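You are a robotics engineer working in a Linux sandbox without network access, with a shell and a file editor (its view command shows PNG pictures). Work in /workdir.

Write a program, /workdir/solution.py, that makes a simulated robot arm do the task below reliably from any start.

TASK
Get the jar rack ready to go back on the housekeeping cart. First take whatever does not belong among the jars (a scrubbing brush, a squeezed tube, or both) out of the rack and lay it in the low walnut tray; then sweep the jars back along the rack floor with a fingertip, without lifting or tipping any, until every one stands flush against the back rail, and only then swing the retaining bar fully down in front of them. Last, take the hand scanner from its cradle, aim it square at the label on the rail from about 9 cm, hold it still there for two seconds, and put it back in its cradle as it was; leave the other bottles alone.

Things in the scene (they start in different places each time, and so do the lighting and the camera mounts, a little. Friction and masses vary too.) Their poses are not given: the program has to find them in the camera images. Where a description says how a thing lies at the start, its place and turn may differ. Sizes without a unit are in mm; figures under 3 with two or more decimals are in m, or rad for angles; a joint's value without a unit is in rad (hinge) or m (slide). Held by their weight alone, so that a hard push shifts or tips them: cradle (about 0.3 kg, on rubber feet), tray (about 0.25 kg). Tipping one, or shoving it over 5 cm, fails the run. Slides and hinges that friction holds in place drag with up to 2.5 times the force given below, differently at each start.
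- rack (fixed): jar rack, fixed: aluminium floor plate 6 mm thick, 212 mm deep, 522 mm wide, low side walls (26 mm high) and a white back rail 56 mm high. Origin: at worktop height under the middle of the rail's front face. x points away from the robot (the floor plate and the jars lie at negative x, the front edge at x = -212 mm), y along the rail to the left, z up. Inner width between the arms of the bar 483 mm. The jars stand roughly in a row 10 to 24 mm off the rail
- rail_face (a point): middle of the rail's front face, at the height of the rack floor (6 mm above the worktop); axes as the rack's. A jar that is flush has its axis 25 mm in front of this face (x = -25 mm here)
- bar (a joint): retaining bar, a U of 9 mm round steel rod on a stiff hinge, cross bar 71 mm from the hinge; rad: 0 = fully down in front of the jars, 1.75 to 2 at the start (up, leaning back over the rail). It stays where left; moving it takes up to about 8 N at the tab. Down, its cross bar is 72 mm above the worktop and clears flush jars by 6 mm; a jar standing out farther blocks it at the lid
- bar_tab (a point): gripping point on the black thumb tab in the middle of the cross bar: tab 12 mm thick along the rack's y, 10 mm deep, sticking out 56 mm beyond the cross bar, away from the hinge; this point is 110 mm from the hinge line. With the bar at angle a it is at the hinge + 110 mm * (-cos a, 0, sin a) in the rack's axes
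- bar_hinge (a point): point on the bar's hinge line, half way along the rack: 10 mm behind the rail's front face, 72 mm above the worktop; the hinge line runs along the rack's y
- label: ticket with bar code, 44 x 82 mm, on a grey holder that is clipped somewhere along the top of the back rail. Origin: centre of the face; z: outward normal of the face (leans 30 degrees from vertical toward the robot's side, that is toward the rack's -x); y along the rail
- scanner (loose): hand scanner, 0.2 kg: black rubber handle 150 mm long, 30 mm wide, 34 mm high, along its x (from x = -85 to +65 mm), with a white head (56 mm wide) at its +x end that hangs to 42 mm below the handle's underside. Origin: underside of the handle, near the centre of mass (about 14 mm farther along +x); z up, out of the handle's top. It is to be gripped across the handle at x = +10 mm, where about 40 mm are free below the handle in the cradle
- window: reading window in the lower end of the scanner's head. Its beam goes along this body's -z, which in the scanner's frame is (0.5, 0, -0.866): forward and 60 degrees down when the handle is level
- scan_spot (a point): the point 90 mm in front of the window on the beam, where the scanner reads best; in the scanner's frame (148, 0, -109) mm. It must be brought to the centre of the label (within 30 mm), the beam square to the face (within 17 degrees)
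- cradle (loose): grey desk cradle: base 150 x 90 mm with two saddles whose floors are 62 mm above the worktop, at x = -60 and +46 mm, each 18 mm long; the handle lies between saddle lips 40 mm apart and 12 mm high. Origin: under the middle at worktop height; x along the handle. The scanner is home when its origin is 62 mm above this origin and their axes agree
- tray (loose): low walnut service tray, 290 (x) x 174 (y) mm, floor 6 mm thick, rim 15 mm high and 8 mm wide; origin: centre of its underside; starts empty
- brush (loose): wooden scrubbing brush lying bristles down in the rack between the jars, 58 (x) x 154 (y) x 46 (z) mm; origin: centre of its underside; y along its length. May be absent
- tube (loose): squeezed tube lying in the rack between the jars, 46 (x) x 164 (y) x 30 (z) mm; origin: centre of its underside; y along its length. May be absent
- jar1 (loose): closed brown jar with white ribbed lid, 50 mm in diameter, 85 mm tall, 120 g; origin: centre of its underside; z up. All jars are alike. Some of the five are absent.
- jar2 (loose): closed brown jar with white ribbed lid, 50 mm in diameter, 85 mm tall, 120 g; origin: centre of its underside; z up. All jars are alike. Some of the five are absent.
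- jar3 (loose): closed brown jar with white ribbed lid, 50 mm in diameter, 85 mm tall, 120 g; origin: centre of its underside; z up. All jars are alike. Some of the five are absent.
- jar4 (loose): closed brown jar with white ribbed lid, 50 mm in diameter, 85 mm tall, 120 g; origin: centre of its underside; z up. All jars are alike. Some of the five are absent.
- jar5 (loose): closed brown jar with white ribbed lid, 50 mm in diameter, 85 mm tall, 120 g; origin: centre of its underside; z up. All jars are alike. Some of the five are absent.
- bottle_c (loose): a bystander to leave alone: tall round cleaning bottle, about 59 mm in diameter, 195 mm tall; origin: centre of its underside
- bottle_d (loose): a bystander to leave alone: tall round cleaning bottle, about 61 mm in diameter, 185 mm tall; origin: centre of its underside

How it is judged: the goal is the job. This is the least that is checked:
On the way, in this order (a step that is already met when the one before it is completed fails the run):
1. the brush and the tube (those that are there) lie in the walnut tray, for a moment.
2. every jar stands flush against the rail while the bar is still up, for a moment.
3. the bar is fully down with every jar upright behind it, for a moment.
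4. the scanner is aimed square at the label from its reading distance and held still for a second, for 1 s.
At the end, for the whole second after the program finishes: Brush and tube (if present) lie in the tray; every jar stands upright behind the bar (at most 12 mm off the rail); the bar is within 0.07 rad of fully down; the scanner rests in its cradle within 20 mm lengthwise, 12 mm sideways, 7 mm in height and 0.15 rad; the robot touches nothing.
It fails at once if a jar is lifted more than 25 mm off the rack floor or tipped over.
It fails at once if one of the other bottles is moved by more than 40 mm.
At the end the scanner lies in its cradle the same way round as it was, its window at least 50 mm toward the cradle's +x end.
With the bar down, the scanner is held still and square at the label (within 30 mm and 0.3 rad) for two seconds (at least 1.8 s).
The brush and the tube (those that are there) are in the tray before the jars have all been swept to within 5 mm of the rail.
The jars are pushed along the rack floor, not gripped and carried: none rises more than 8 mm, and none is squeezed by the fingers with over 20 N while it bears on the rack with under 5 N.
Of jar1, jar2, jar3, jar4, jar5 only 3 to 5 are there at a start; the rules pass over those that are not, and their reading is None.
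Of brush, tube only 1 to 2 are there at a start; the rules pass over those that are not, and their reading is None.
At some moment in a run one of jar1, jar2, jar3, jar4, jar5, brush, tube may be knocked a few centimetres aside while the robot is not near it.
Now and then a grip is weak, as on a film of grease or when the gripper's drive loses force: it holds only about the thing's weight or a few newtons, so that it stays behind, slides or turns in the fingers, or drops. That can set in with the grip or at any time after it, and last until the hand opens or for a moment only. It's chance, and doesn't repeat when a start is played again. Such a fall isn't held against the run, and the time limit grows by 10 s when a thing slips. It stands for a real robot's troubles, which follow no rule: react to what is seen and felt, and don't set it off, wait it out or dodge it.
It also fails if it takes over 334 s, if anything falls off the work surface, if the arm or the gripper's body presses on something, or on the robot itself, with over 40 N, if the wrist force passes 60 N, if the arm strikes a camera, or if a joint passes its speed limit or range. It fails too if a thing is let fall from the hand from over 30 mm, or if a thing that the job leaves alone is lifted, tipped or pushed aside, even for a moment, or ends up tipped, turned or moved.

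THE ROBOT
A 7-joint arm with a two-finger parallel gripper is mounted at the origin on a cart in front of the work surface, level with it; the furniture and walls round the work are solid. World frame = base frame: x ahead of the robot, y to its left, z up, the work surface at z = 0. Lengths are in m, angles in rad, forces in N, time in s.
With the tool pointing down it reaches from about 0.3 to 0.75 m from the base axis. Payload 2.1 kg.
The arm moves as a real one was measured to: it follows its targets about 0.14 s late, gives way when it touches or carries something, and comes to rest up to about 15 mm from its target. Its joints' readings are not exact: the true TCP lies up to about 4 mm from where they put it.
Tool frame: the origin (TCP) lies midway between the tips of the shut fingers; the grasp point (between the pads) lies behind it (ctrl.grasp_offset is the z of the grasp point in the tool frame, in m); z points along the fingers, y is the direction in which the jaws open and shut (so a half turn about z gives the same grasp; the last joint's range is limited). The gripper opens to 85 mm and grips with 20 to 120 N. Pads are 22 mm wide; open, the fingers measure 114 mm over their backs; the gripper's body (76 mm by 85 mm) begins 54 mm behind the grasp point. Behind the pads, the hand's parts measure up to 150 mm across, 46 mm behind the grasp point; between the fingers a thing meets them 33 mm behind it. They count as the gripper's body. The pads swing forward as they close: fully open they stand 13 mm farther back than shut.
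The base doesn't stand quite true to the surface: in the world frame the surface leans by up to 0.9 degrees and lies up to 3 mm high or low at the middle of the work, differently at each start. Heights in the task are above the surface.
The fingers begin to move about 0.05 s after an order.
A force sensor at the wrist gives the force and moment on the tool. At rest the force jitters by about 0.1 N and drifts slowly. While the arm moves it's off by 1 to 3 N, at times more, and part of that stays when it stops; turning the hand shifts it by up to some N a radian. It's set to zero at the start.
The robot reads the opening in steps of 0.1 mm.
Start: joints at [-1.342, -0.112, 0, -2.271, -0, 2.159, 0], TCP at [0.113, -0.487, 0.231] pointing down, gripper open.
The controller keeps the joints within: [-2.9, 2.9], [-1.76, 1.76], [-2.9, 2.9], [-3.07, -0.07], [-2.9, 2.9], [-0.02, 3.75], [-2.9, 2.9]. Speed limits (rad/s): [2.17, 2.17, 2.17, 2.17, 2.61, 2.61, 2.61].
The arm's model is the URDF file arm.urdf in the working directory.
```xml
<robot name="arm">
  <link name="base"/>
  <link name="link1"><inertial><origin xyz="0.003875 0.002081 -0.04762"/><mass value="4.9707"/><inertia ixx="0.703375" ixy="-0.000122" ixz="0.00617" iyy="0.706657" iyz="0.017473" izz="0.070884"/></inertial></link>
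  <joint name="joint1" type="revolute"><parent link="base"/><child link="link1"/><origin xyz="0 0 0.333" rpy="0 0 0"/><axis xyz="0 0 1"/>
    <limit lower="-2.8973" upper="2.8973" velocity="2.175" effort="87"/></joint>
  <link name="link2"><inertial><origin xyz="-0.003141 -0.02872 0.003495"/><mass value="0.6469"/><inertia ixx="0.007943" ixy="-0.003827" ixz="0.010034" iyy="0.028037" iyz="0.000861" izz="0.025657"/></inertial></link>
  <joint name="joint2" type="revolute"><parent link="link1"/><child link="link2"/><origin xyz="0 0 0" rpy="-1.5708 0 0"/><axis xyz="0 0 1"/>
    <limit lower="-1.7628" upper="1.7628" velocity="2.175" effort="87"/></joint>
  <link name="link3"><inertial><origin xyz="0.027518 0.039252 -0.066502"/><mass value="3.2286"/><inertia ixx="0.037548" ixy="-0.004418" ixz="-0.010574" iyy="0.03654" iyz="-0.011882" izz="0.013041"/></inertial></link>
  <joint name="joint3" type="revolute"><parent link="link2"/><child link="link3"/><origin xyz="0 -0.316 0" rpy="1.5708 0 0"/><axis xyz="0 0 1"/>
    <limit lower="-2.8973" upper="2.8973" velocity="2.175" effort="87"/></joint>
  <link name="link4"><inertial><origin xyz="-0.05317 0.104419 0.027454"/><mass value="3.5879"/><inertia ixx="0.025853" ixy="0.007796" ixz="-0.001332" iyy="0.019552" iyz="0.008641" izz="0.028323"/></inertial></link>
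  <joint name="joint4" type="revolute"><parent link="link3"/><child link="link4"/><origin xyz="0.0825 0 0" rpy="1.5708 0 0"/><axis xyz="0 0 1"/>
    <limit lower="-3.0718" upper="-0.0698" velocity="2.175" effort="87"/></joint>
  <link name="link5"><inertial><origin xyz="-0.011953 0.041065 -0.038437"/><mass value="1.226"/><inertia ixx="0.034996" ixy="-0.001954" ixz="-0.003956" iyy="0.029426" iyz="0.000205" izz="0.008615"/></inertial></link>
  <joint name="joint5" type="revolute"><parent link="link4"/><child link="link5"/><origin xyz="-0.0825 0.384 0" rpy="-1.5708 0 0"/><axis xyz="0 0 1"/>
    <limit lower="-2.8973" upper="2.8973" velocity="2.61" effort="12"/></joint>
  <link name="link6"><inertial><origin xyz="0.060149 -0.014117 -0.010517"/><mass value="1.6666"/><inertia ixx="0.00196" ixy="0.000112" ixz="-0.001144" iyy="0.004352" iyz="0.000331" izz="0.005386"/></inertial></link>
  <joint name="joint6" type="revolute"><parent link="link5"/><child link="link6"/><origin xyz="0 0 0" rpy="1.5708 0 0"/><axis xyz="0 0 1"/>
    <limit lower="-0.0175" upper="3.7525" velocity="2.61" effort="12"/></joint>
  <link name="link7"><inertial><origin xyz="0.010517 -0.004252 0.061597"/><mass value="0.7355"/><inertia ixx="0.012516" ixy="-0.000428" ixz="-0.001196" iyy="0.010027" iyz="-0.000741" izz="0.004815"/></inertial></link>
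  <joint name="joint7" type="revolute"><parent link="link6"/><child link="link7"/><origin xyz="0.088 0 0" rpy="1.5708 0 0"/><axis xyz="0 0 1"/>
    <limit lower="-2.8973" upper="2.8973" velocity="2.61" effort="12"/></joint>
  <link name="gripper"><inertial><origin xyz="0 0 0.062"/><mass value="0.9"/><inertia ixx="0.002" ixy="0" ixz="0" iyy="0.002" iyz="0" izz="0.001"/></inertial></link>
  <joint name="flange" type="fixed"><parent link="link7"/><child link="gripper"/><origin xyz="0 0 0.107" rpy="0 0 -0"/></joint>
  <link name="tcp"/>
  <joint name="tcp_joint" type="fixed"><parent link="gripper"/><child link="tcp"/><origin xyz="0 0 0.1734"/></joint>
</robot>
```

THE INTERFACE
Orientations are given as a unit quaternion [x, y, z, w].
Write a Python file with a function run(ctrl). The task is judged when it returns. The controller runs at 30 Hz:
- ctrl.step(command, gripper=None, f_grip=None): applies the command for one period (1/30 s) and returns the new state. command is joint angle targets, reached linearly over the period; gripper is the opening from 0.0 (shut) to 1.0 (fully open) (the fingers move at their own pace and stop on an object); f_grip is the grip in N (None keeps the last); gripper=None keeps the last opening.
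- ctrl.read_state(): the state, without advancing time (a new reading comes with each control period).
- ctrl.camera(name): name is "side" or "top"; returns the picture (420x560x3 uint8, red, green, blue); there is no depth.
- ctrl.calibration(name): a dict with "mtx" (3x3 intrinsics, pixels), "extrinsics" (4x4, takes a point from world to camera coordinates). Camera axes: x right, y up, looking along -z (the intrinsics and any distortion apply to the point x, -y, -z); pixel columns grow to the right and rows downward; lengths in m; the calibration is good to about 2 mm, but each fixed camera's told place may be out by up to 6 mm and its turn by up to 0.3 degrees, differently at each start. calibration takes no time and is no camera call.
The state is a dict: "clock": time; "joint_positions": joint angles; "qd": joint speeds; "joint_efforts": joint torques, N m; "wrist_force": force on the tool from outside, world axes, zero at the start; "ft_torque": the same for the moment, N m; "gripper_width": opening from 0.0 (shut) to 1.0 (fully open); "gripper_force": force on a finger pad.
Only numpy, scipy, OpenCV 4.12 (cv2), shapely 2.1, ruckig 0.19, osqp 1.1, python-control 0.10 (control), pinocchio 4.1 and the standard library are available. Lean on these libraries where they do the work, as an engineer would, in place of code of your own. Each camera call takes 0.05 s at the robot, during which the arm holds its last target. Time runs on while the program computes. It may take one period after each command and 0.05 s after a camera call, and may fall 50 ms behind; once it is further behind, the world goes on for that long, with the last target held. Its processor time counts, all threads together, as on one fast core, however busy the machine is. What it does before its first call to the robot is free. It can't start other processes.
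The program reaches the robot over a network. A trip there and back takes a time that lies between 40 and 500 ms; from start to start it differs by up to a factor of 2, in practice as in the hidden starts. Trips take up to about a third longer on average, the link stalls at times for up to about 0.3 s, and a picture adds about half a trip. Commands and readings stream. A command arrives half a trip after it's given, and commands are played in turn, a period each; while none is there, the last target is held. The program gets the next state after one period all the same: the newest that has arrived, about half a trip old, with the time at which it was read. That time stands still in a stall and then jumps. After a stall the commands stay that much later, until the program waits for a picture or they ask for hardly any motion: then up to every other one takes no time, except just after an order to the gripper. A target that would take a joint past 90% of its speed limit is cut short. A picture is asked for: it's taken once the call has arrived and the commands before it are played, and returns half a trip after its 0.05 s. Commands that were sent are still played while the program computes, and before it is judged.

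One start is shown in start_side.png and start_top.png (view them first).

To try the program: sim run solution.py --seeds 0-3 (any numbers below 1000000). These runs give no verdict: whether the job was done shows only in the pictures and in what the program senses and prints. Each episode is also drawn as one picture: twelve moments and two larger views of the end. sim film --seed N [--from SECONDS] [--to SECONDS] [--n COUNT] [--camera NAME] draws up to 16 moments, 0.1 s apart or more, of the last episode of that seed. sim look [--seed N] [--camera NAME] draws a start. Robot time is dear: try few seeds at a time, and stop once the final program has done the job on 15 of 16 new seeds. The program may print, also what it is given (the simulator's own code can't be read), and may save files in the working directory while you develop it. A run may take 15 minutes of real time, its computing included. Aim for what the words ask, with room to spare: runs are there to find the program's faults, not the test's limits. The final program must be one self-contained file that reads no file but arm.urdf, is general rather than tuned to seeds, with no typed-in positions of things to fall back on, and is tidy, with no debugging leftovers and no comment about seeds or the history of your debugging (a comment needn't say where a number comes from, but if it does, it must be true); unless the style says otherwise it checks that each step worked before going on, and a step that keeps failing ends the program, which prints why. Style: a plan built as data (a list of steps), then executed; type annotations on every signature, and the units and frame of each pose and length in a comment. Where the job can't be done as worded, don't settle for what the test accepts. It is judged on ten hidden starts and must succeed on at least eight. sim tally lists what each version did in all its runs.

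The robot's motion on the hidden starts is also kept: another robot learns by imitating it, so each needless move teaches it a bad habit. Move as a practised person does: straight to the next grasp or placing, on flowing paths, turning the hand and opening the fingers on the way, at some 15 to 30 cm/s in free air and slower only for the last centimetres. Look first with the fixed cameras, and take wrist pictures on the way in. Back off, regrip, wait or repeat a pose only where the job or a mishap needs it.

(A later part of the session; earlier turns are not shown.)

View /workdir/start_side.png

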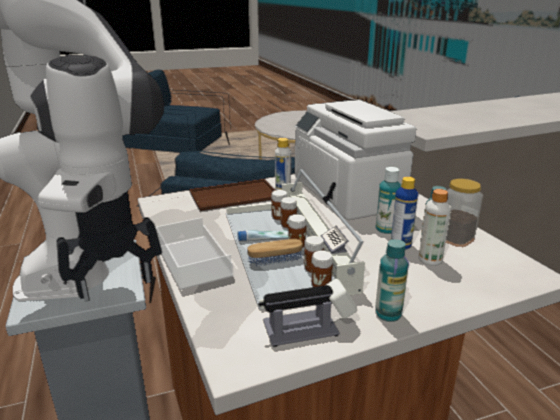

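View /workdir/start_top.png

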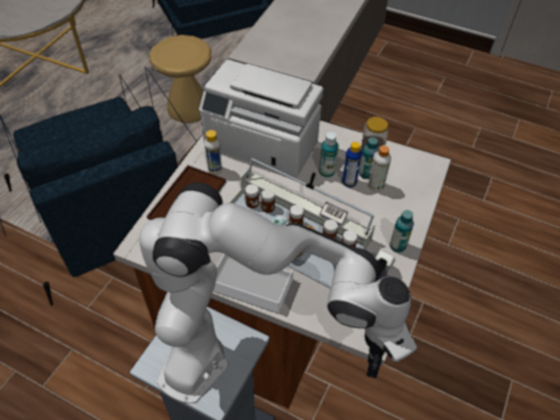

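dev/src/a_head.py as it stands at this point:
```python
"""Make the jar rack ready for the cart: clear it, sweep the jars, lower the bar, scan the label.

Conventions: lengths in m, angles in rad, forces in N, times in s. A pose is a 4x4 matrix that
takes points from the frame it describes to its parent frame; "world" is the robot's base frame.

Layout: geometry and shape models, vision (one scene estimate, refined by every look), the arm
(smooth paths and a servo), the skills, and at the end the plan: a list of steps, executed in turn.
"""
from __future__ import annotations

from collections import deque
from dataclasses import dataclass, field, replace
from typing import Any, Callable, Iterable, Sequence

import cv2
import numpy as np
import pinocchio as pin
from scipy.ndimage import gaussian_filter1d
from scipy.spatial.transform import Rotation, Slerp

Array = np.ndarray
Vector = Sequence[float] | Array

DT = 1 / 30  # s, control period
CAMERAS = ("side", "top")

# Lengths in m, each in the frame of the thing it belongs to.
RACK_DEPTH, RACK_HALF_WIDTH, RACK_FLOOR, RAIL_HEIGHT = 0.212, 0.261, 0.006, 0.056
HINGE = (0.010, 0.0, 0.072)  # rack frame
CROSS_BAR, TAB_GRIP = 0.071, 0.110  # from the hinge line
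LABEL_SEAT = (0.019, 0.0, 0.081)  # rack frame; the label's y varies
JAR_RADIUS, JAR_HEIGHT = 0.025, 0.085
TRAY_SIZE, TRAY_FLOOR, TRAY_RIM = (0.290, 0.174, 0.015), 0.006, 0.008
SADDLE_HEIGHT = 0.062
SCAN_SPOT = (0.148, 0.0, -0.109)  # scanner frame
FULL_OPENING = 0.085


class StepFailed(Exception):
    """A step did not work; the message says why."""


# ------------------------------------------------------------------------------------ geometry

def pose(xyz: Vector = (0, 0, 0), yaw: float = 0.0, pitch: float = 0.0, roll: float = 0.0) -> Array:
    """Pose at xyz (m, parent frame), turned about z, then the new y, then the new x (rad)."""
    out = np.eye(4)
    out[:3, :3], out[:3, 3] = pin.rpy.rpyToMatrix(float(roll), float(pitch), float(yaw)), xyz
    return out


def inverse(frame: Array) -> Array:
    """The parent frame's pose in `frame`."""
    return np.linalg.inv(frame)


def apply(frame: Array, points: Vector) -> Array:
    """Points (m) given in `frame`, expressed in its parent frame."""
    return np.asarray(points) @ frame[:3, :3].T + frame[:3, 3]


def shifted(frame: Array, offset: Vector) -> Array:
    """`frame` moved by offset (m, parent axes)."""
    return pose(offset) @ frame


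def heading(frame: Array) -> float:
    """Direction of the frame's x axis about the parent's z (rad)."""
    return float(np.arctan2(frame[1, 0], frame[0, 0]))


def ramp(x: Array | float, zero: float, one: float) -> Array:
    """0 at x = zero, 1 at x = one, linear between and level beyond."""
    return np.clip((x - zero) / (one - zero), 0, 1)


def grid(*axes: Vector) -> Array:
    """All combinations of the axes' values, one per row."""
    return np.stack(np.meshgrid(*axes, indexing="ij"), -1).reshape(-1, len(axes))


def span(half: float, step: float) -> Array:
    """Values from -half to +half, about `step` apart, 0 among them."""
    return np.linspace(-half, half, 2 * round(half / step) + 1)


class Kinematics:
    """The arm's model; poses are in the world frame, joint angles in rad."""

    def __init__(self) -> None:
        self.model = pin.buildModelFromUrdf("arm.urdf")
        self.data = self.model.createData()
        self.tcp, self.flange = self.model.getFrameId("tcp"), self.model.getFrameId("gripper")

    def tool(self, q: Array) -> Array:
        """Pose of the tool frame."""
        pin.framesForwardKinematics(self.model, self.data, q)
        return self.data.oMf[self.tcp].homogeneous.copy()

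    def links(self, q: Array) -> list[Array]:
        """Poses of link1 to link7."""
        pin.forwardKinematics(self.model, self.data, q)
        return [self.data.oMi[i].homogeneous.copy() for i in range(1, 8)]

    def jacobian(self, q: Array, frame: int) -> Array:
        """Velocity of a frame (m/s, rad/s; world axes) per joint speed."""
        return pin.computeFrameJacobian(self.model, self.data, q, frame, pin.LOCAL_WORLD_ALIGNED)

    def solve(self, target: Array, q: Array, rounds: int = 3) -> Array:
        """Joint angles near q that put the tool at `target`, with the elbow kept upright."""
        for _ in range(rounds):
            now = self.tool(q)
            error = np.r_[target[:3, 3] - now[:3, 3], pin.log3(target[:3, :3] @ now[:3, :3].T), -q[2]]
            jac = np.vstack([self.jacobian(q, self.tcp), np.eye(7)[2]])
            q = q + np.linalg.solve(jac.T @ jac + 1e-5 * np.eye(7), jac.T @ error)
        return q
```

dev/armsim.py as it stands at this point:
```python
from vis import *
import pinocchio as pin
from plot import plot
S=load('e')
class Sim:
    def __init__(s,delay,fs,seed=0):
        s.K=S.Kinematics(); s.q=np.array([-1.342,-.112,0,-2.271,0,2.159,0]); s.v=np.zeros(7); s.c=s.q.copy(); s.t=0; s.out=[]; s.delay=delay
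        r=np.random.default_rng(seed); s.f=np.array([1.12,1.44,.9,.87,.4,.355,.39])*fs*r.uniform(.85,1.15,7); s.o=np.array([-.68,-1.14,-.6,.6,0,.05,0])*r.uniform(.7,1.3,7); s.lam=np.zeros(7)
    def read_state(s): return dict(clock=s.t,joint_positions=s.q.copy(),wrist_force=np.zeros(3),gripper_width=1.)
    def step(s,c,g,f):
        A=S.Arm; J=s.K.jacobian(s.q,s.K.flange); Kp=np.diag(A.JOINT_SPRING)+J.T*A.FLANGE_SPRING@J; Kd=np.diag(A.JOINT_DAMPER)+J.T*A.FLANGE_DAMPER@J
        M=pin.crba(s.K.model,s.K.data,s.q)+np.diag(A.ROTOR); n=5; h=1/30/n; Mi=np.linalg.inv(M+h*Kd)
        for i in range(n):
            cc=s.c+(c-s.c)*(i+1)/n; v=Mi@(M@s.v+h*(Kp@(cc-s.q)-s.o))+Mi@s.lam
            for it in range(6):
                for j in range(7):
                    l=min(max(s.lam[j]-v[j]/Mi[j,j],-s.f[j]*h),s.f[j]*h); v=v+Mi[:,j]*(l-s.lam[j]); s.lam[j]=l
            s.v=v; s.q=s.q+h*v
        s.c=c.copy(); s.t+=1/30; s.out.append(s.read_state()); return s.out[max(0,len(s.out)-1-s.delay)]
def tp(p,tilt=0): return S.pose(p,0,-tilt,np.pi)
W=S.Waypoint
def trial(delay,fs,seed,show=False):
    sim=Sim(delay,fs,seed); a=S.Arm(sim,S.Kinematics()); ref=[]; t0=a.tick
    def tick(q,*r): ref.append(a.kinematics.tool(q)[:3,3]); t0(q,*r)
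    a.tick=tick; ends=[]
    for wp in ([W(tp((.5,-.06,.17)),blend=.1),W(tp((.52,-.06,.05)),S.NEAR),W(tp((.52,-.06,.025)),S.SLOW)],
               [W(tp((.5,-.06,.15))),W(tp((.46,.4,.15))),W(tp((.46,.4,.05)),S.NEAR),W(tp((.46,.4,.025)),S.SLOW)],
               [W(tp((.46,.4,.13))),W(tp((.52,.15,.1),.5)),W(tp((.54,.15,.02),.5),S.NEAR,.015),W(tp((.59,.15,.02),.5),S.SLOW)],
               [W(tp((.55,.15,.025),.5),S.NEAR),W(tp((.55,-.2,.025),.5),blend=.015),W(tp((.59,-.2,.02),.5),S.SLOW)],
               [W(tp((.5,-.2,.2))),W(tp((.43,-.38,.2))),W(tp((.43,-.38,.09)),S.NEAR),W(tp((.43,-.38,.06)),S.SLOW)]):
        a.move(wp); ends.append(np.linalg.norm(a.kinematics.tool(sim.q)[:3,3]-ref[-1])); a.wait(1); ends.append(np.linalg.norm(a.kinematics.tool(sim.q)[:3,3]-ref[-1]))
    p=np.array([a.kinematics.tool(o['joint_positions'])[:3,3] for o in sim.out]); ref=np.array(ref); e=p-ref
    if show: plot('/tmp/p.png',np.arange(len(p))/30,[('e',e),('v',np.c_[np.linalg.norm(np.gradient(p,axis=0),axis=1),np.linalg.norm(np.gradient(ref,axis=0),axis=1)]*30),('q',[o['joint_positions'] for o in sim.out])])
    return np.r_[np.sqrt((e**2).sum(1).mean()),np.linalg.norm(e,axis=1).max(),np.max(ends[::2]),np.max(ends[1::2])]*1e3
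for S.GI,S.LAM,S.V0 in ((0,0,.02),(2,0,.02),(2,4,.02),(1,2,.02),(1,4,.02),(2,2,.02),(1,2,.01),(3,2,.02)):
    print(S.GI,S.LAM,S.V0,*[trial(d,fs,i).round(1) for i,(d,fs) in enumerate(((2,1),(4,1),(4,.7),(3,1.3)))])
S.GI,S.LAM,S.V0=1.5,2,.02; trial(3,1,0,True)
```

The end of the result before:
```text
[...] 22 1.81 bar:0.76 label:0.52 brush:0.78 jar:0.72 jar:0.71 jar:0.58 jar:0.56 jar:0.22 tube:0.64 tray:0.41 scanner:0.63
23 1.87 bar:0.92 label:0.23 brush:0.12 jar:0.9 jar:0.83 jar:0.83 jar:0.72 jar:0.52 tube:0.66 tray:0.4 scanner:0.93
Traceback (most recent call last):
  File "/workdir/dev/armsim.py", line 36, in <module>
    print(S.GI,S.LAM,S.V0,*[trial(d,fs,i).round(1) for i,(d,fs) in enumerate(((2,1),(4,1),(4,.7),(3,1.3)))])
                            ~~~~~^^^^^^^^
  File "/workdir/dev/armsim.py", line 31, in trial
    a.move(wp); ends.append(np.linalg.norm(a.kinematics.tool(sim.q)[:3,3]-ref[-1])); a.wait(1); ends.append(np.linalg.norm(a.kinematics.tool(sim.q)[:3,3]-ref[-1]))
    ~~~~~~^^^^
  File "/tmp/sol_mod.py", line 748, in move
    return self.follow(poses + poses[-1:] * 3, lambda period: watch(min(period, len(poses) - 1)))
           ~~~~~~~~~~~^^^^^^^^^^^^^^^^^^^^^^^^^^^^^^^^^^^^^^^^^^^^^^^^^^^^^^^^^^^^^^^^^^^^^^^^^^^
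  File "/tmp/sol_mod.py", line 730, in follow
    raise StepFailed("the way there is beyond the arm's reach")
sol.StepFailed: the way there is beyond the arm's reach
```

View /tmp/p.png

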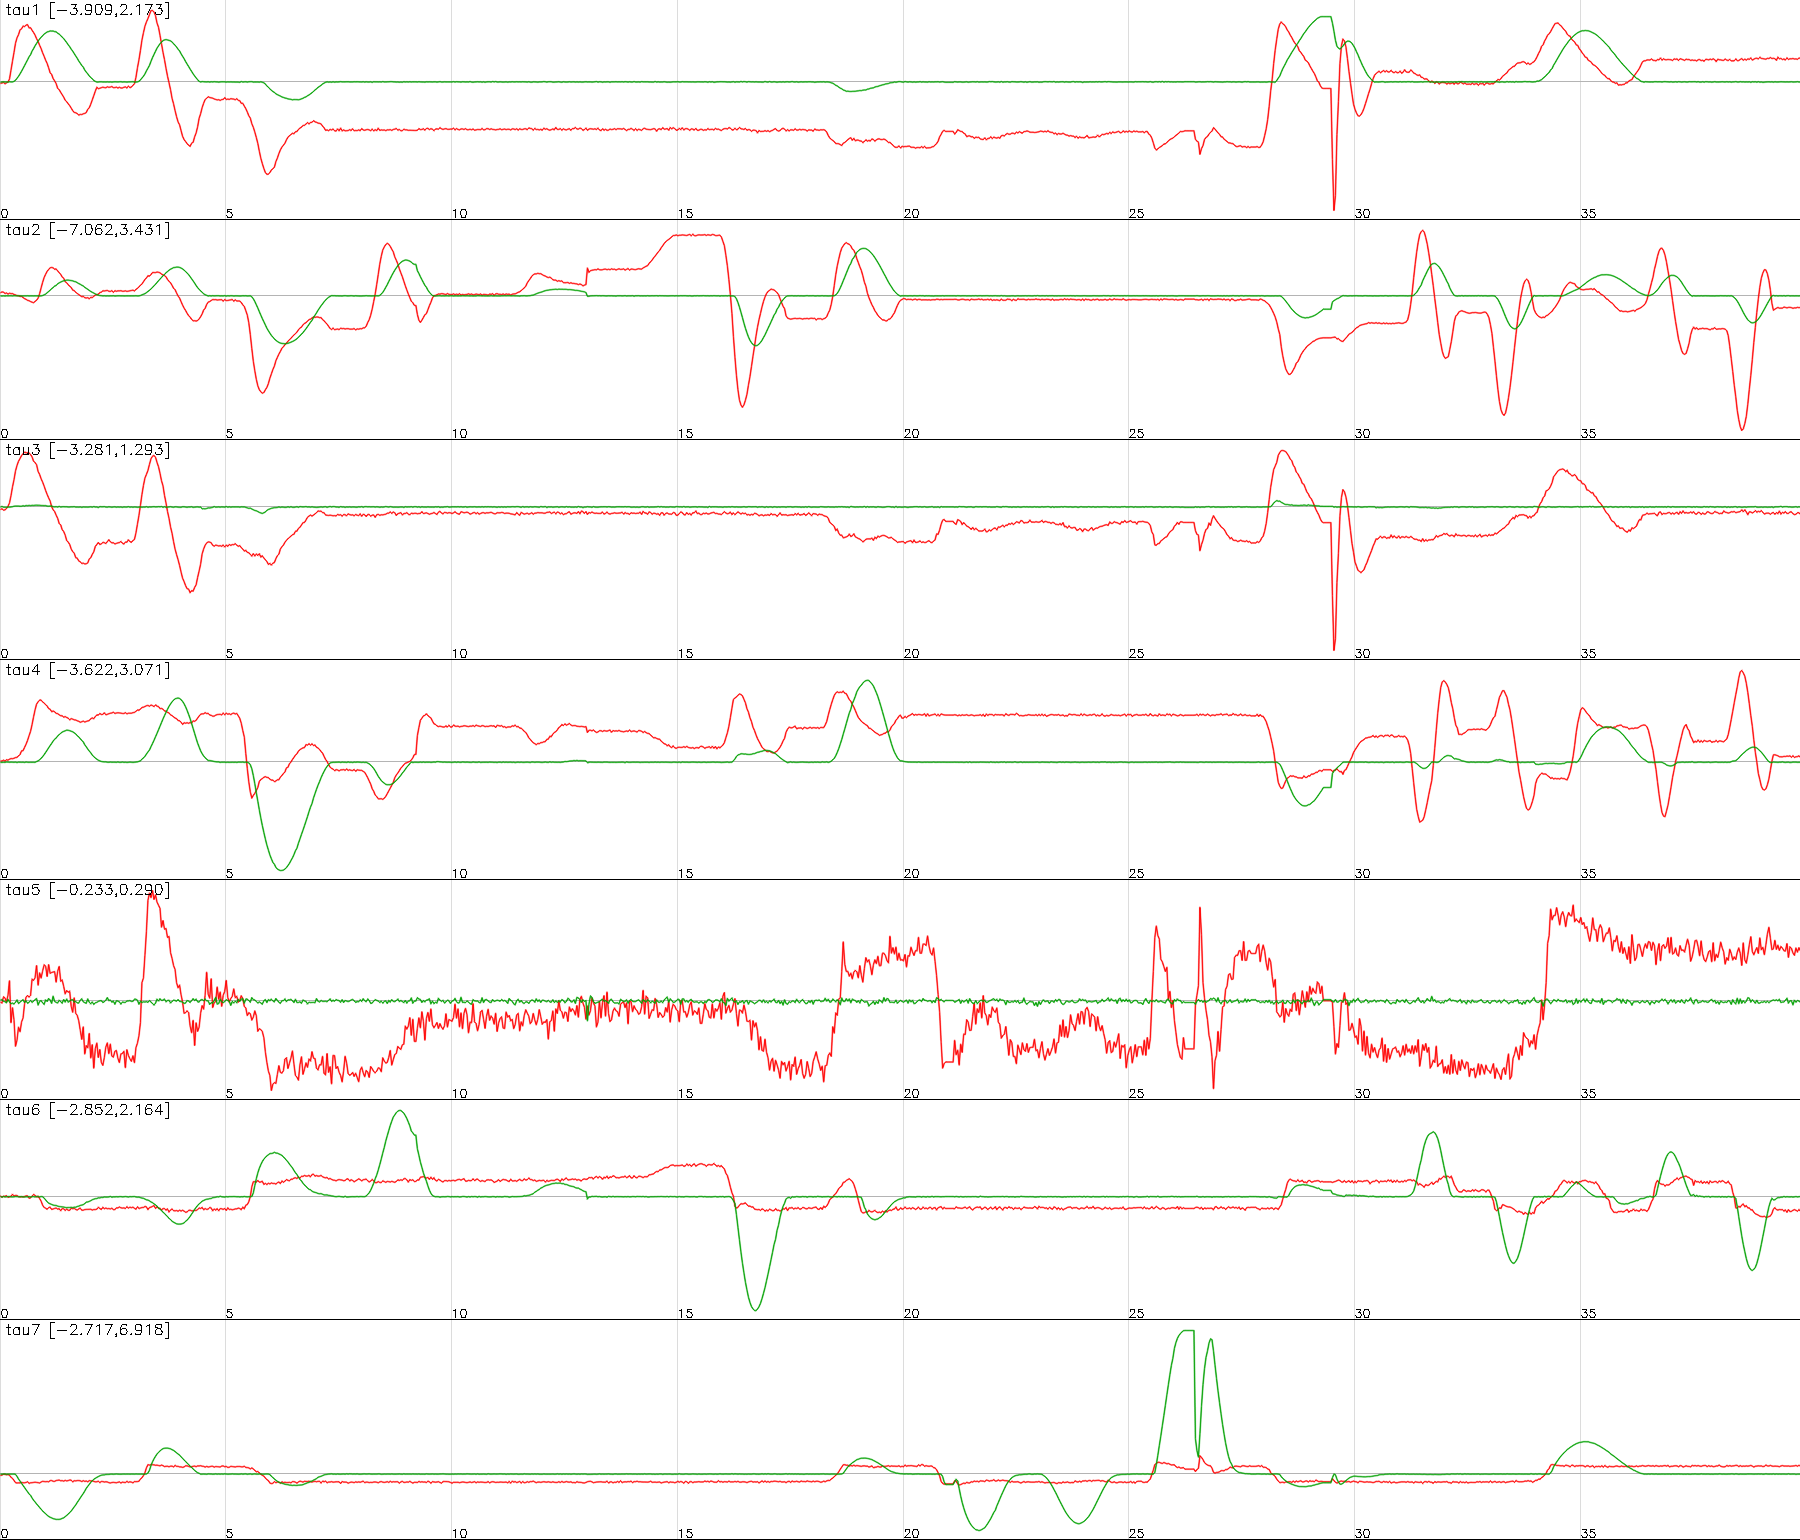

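```bash
cd /workdir/dev; python - <<'E'
p='src/a_head.py'; s=open(p).read()
a=s.index('        """Joint angles near q that')
s=s[:a]+'''        """Joint angles near q that put the tool at `target`, with joints 3 and 5 least twisted."""
        twist = np.eye(7)[[2, 4]]
        for _ in range(rounds):
            now = self.tool(q)
            error = np.r_[target[:3, 3] - now[:3, 3], pin.log3(target[:3, :3] @ now[:3, :3].T)]
            left, gains, right = np.linalg.svd(self.jacobian(q, self.tcp))
            q = q + (error @ left * gains / (gains ** 2 + 1e-5)) @ right[:6]
            idle = twist @ right[6]
            q = q - right[6] * np.clip(idle @ twist @ q / (idle @ idle + 0.01), -0.02, 0.02)
        return q


'''
s=s.replace('''def ramp(''','''def hand_pose(tip: Vector, yaw: float, lean: float = 0.0) -> Array:
    """Tool pose (world) with the TCP at `tip` (m) and the jaws across the direction `yaw` (rad),
    the fingers pointing down and by `lean` (rad) away from the robot's base."""
    outward = np.arctan2(tip[1], tip[0])
    along = np.array([np.sin(lean) * np.cos(outward), np.sin(lean) * np.sin(outward), -np.cos(lean)])
    across = np.cross(along, (np.cos(yaw), np.sin(yaw), 0))
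    across /= np.linalg.norm(across)
    out = pose(tip)
    out[:3, :3] = np.column_stack([np.cross(across, along), across, along])
    return out


def ramp(''')
open(p,'w').write(s)
E
sed -i 's/return S.pose(p,0,-tilt,np.pi)/return S.hand_pose(p,0,tilt)/' armsim.py; python armsim.py
```

View /tmp/p.png

```text
0 0 0.02 [1.8 3.5 3.5 3.5] [1.9 3.5 3.5 3.5] [2.6 5.  2.2 2.2] [2.5 5.3 4.5 4.5]
2 0 0.02 [1.6 4.  2.  1.8] [2.4 6.7 2.7 2.3] [4.3 7.9 2.5 1.2] [3.8 9.8 3.7 3.1]
2 4 0.02 [1.4 3.4 1.6 1.3] [1.9 5.  1.8 1.4] [3.6 7.1 2.1 1. ] [3.1 7.1 2.9 1.5]
1 2 0.02 [1.6 3.8 1.9 1.7] [1.9 4.8 2.5 2.1] [3.3 6.5 2.  1.3] [2.8 6.1 3.  2.7]
1 4 0.02 [1.5 3.4 1.6 1.6] [1.8 4.4 2.  1.9] [3.  5.1 2.4 1.3] [2.6 5.8 2.7 2.1]
2 2 0.02 [1.5 3.7 1.9 1.7] [2.1 5.6 2.1 1.9] [4.  7.6 2.3 0.8] [3.3 8.1 3.1 1.9]
1 2 0.01 [1.3 3.3 1.4 1.3] [1.6 4.  2.  1.7] [3.1 5.5 2.  0.9] [2.5 5.5 2.8 2.2]
3 2 0.02 [1.6 3.8 1.7 1.4] [2.6 7.  2.  1.5] [4.4 9.  2.2 0.9] [3.8 8.9 3.7 1.3]
```

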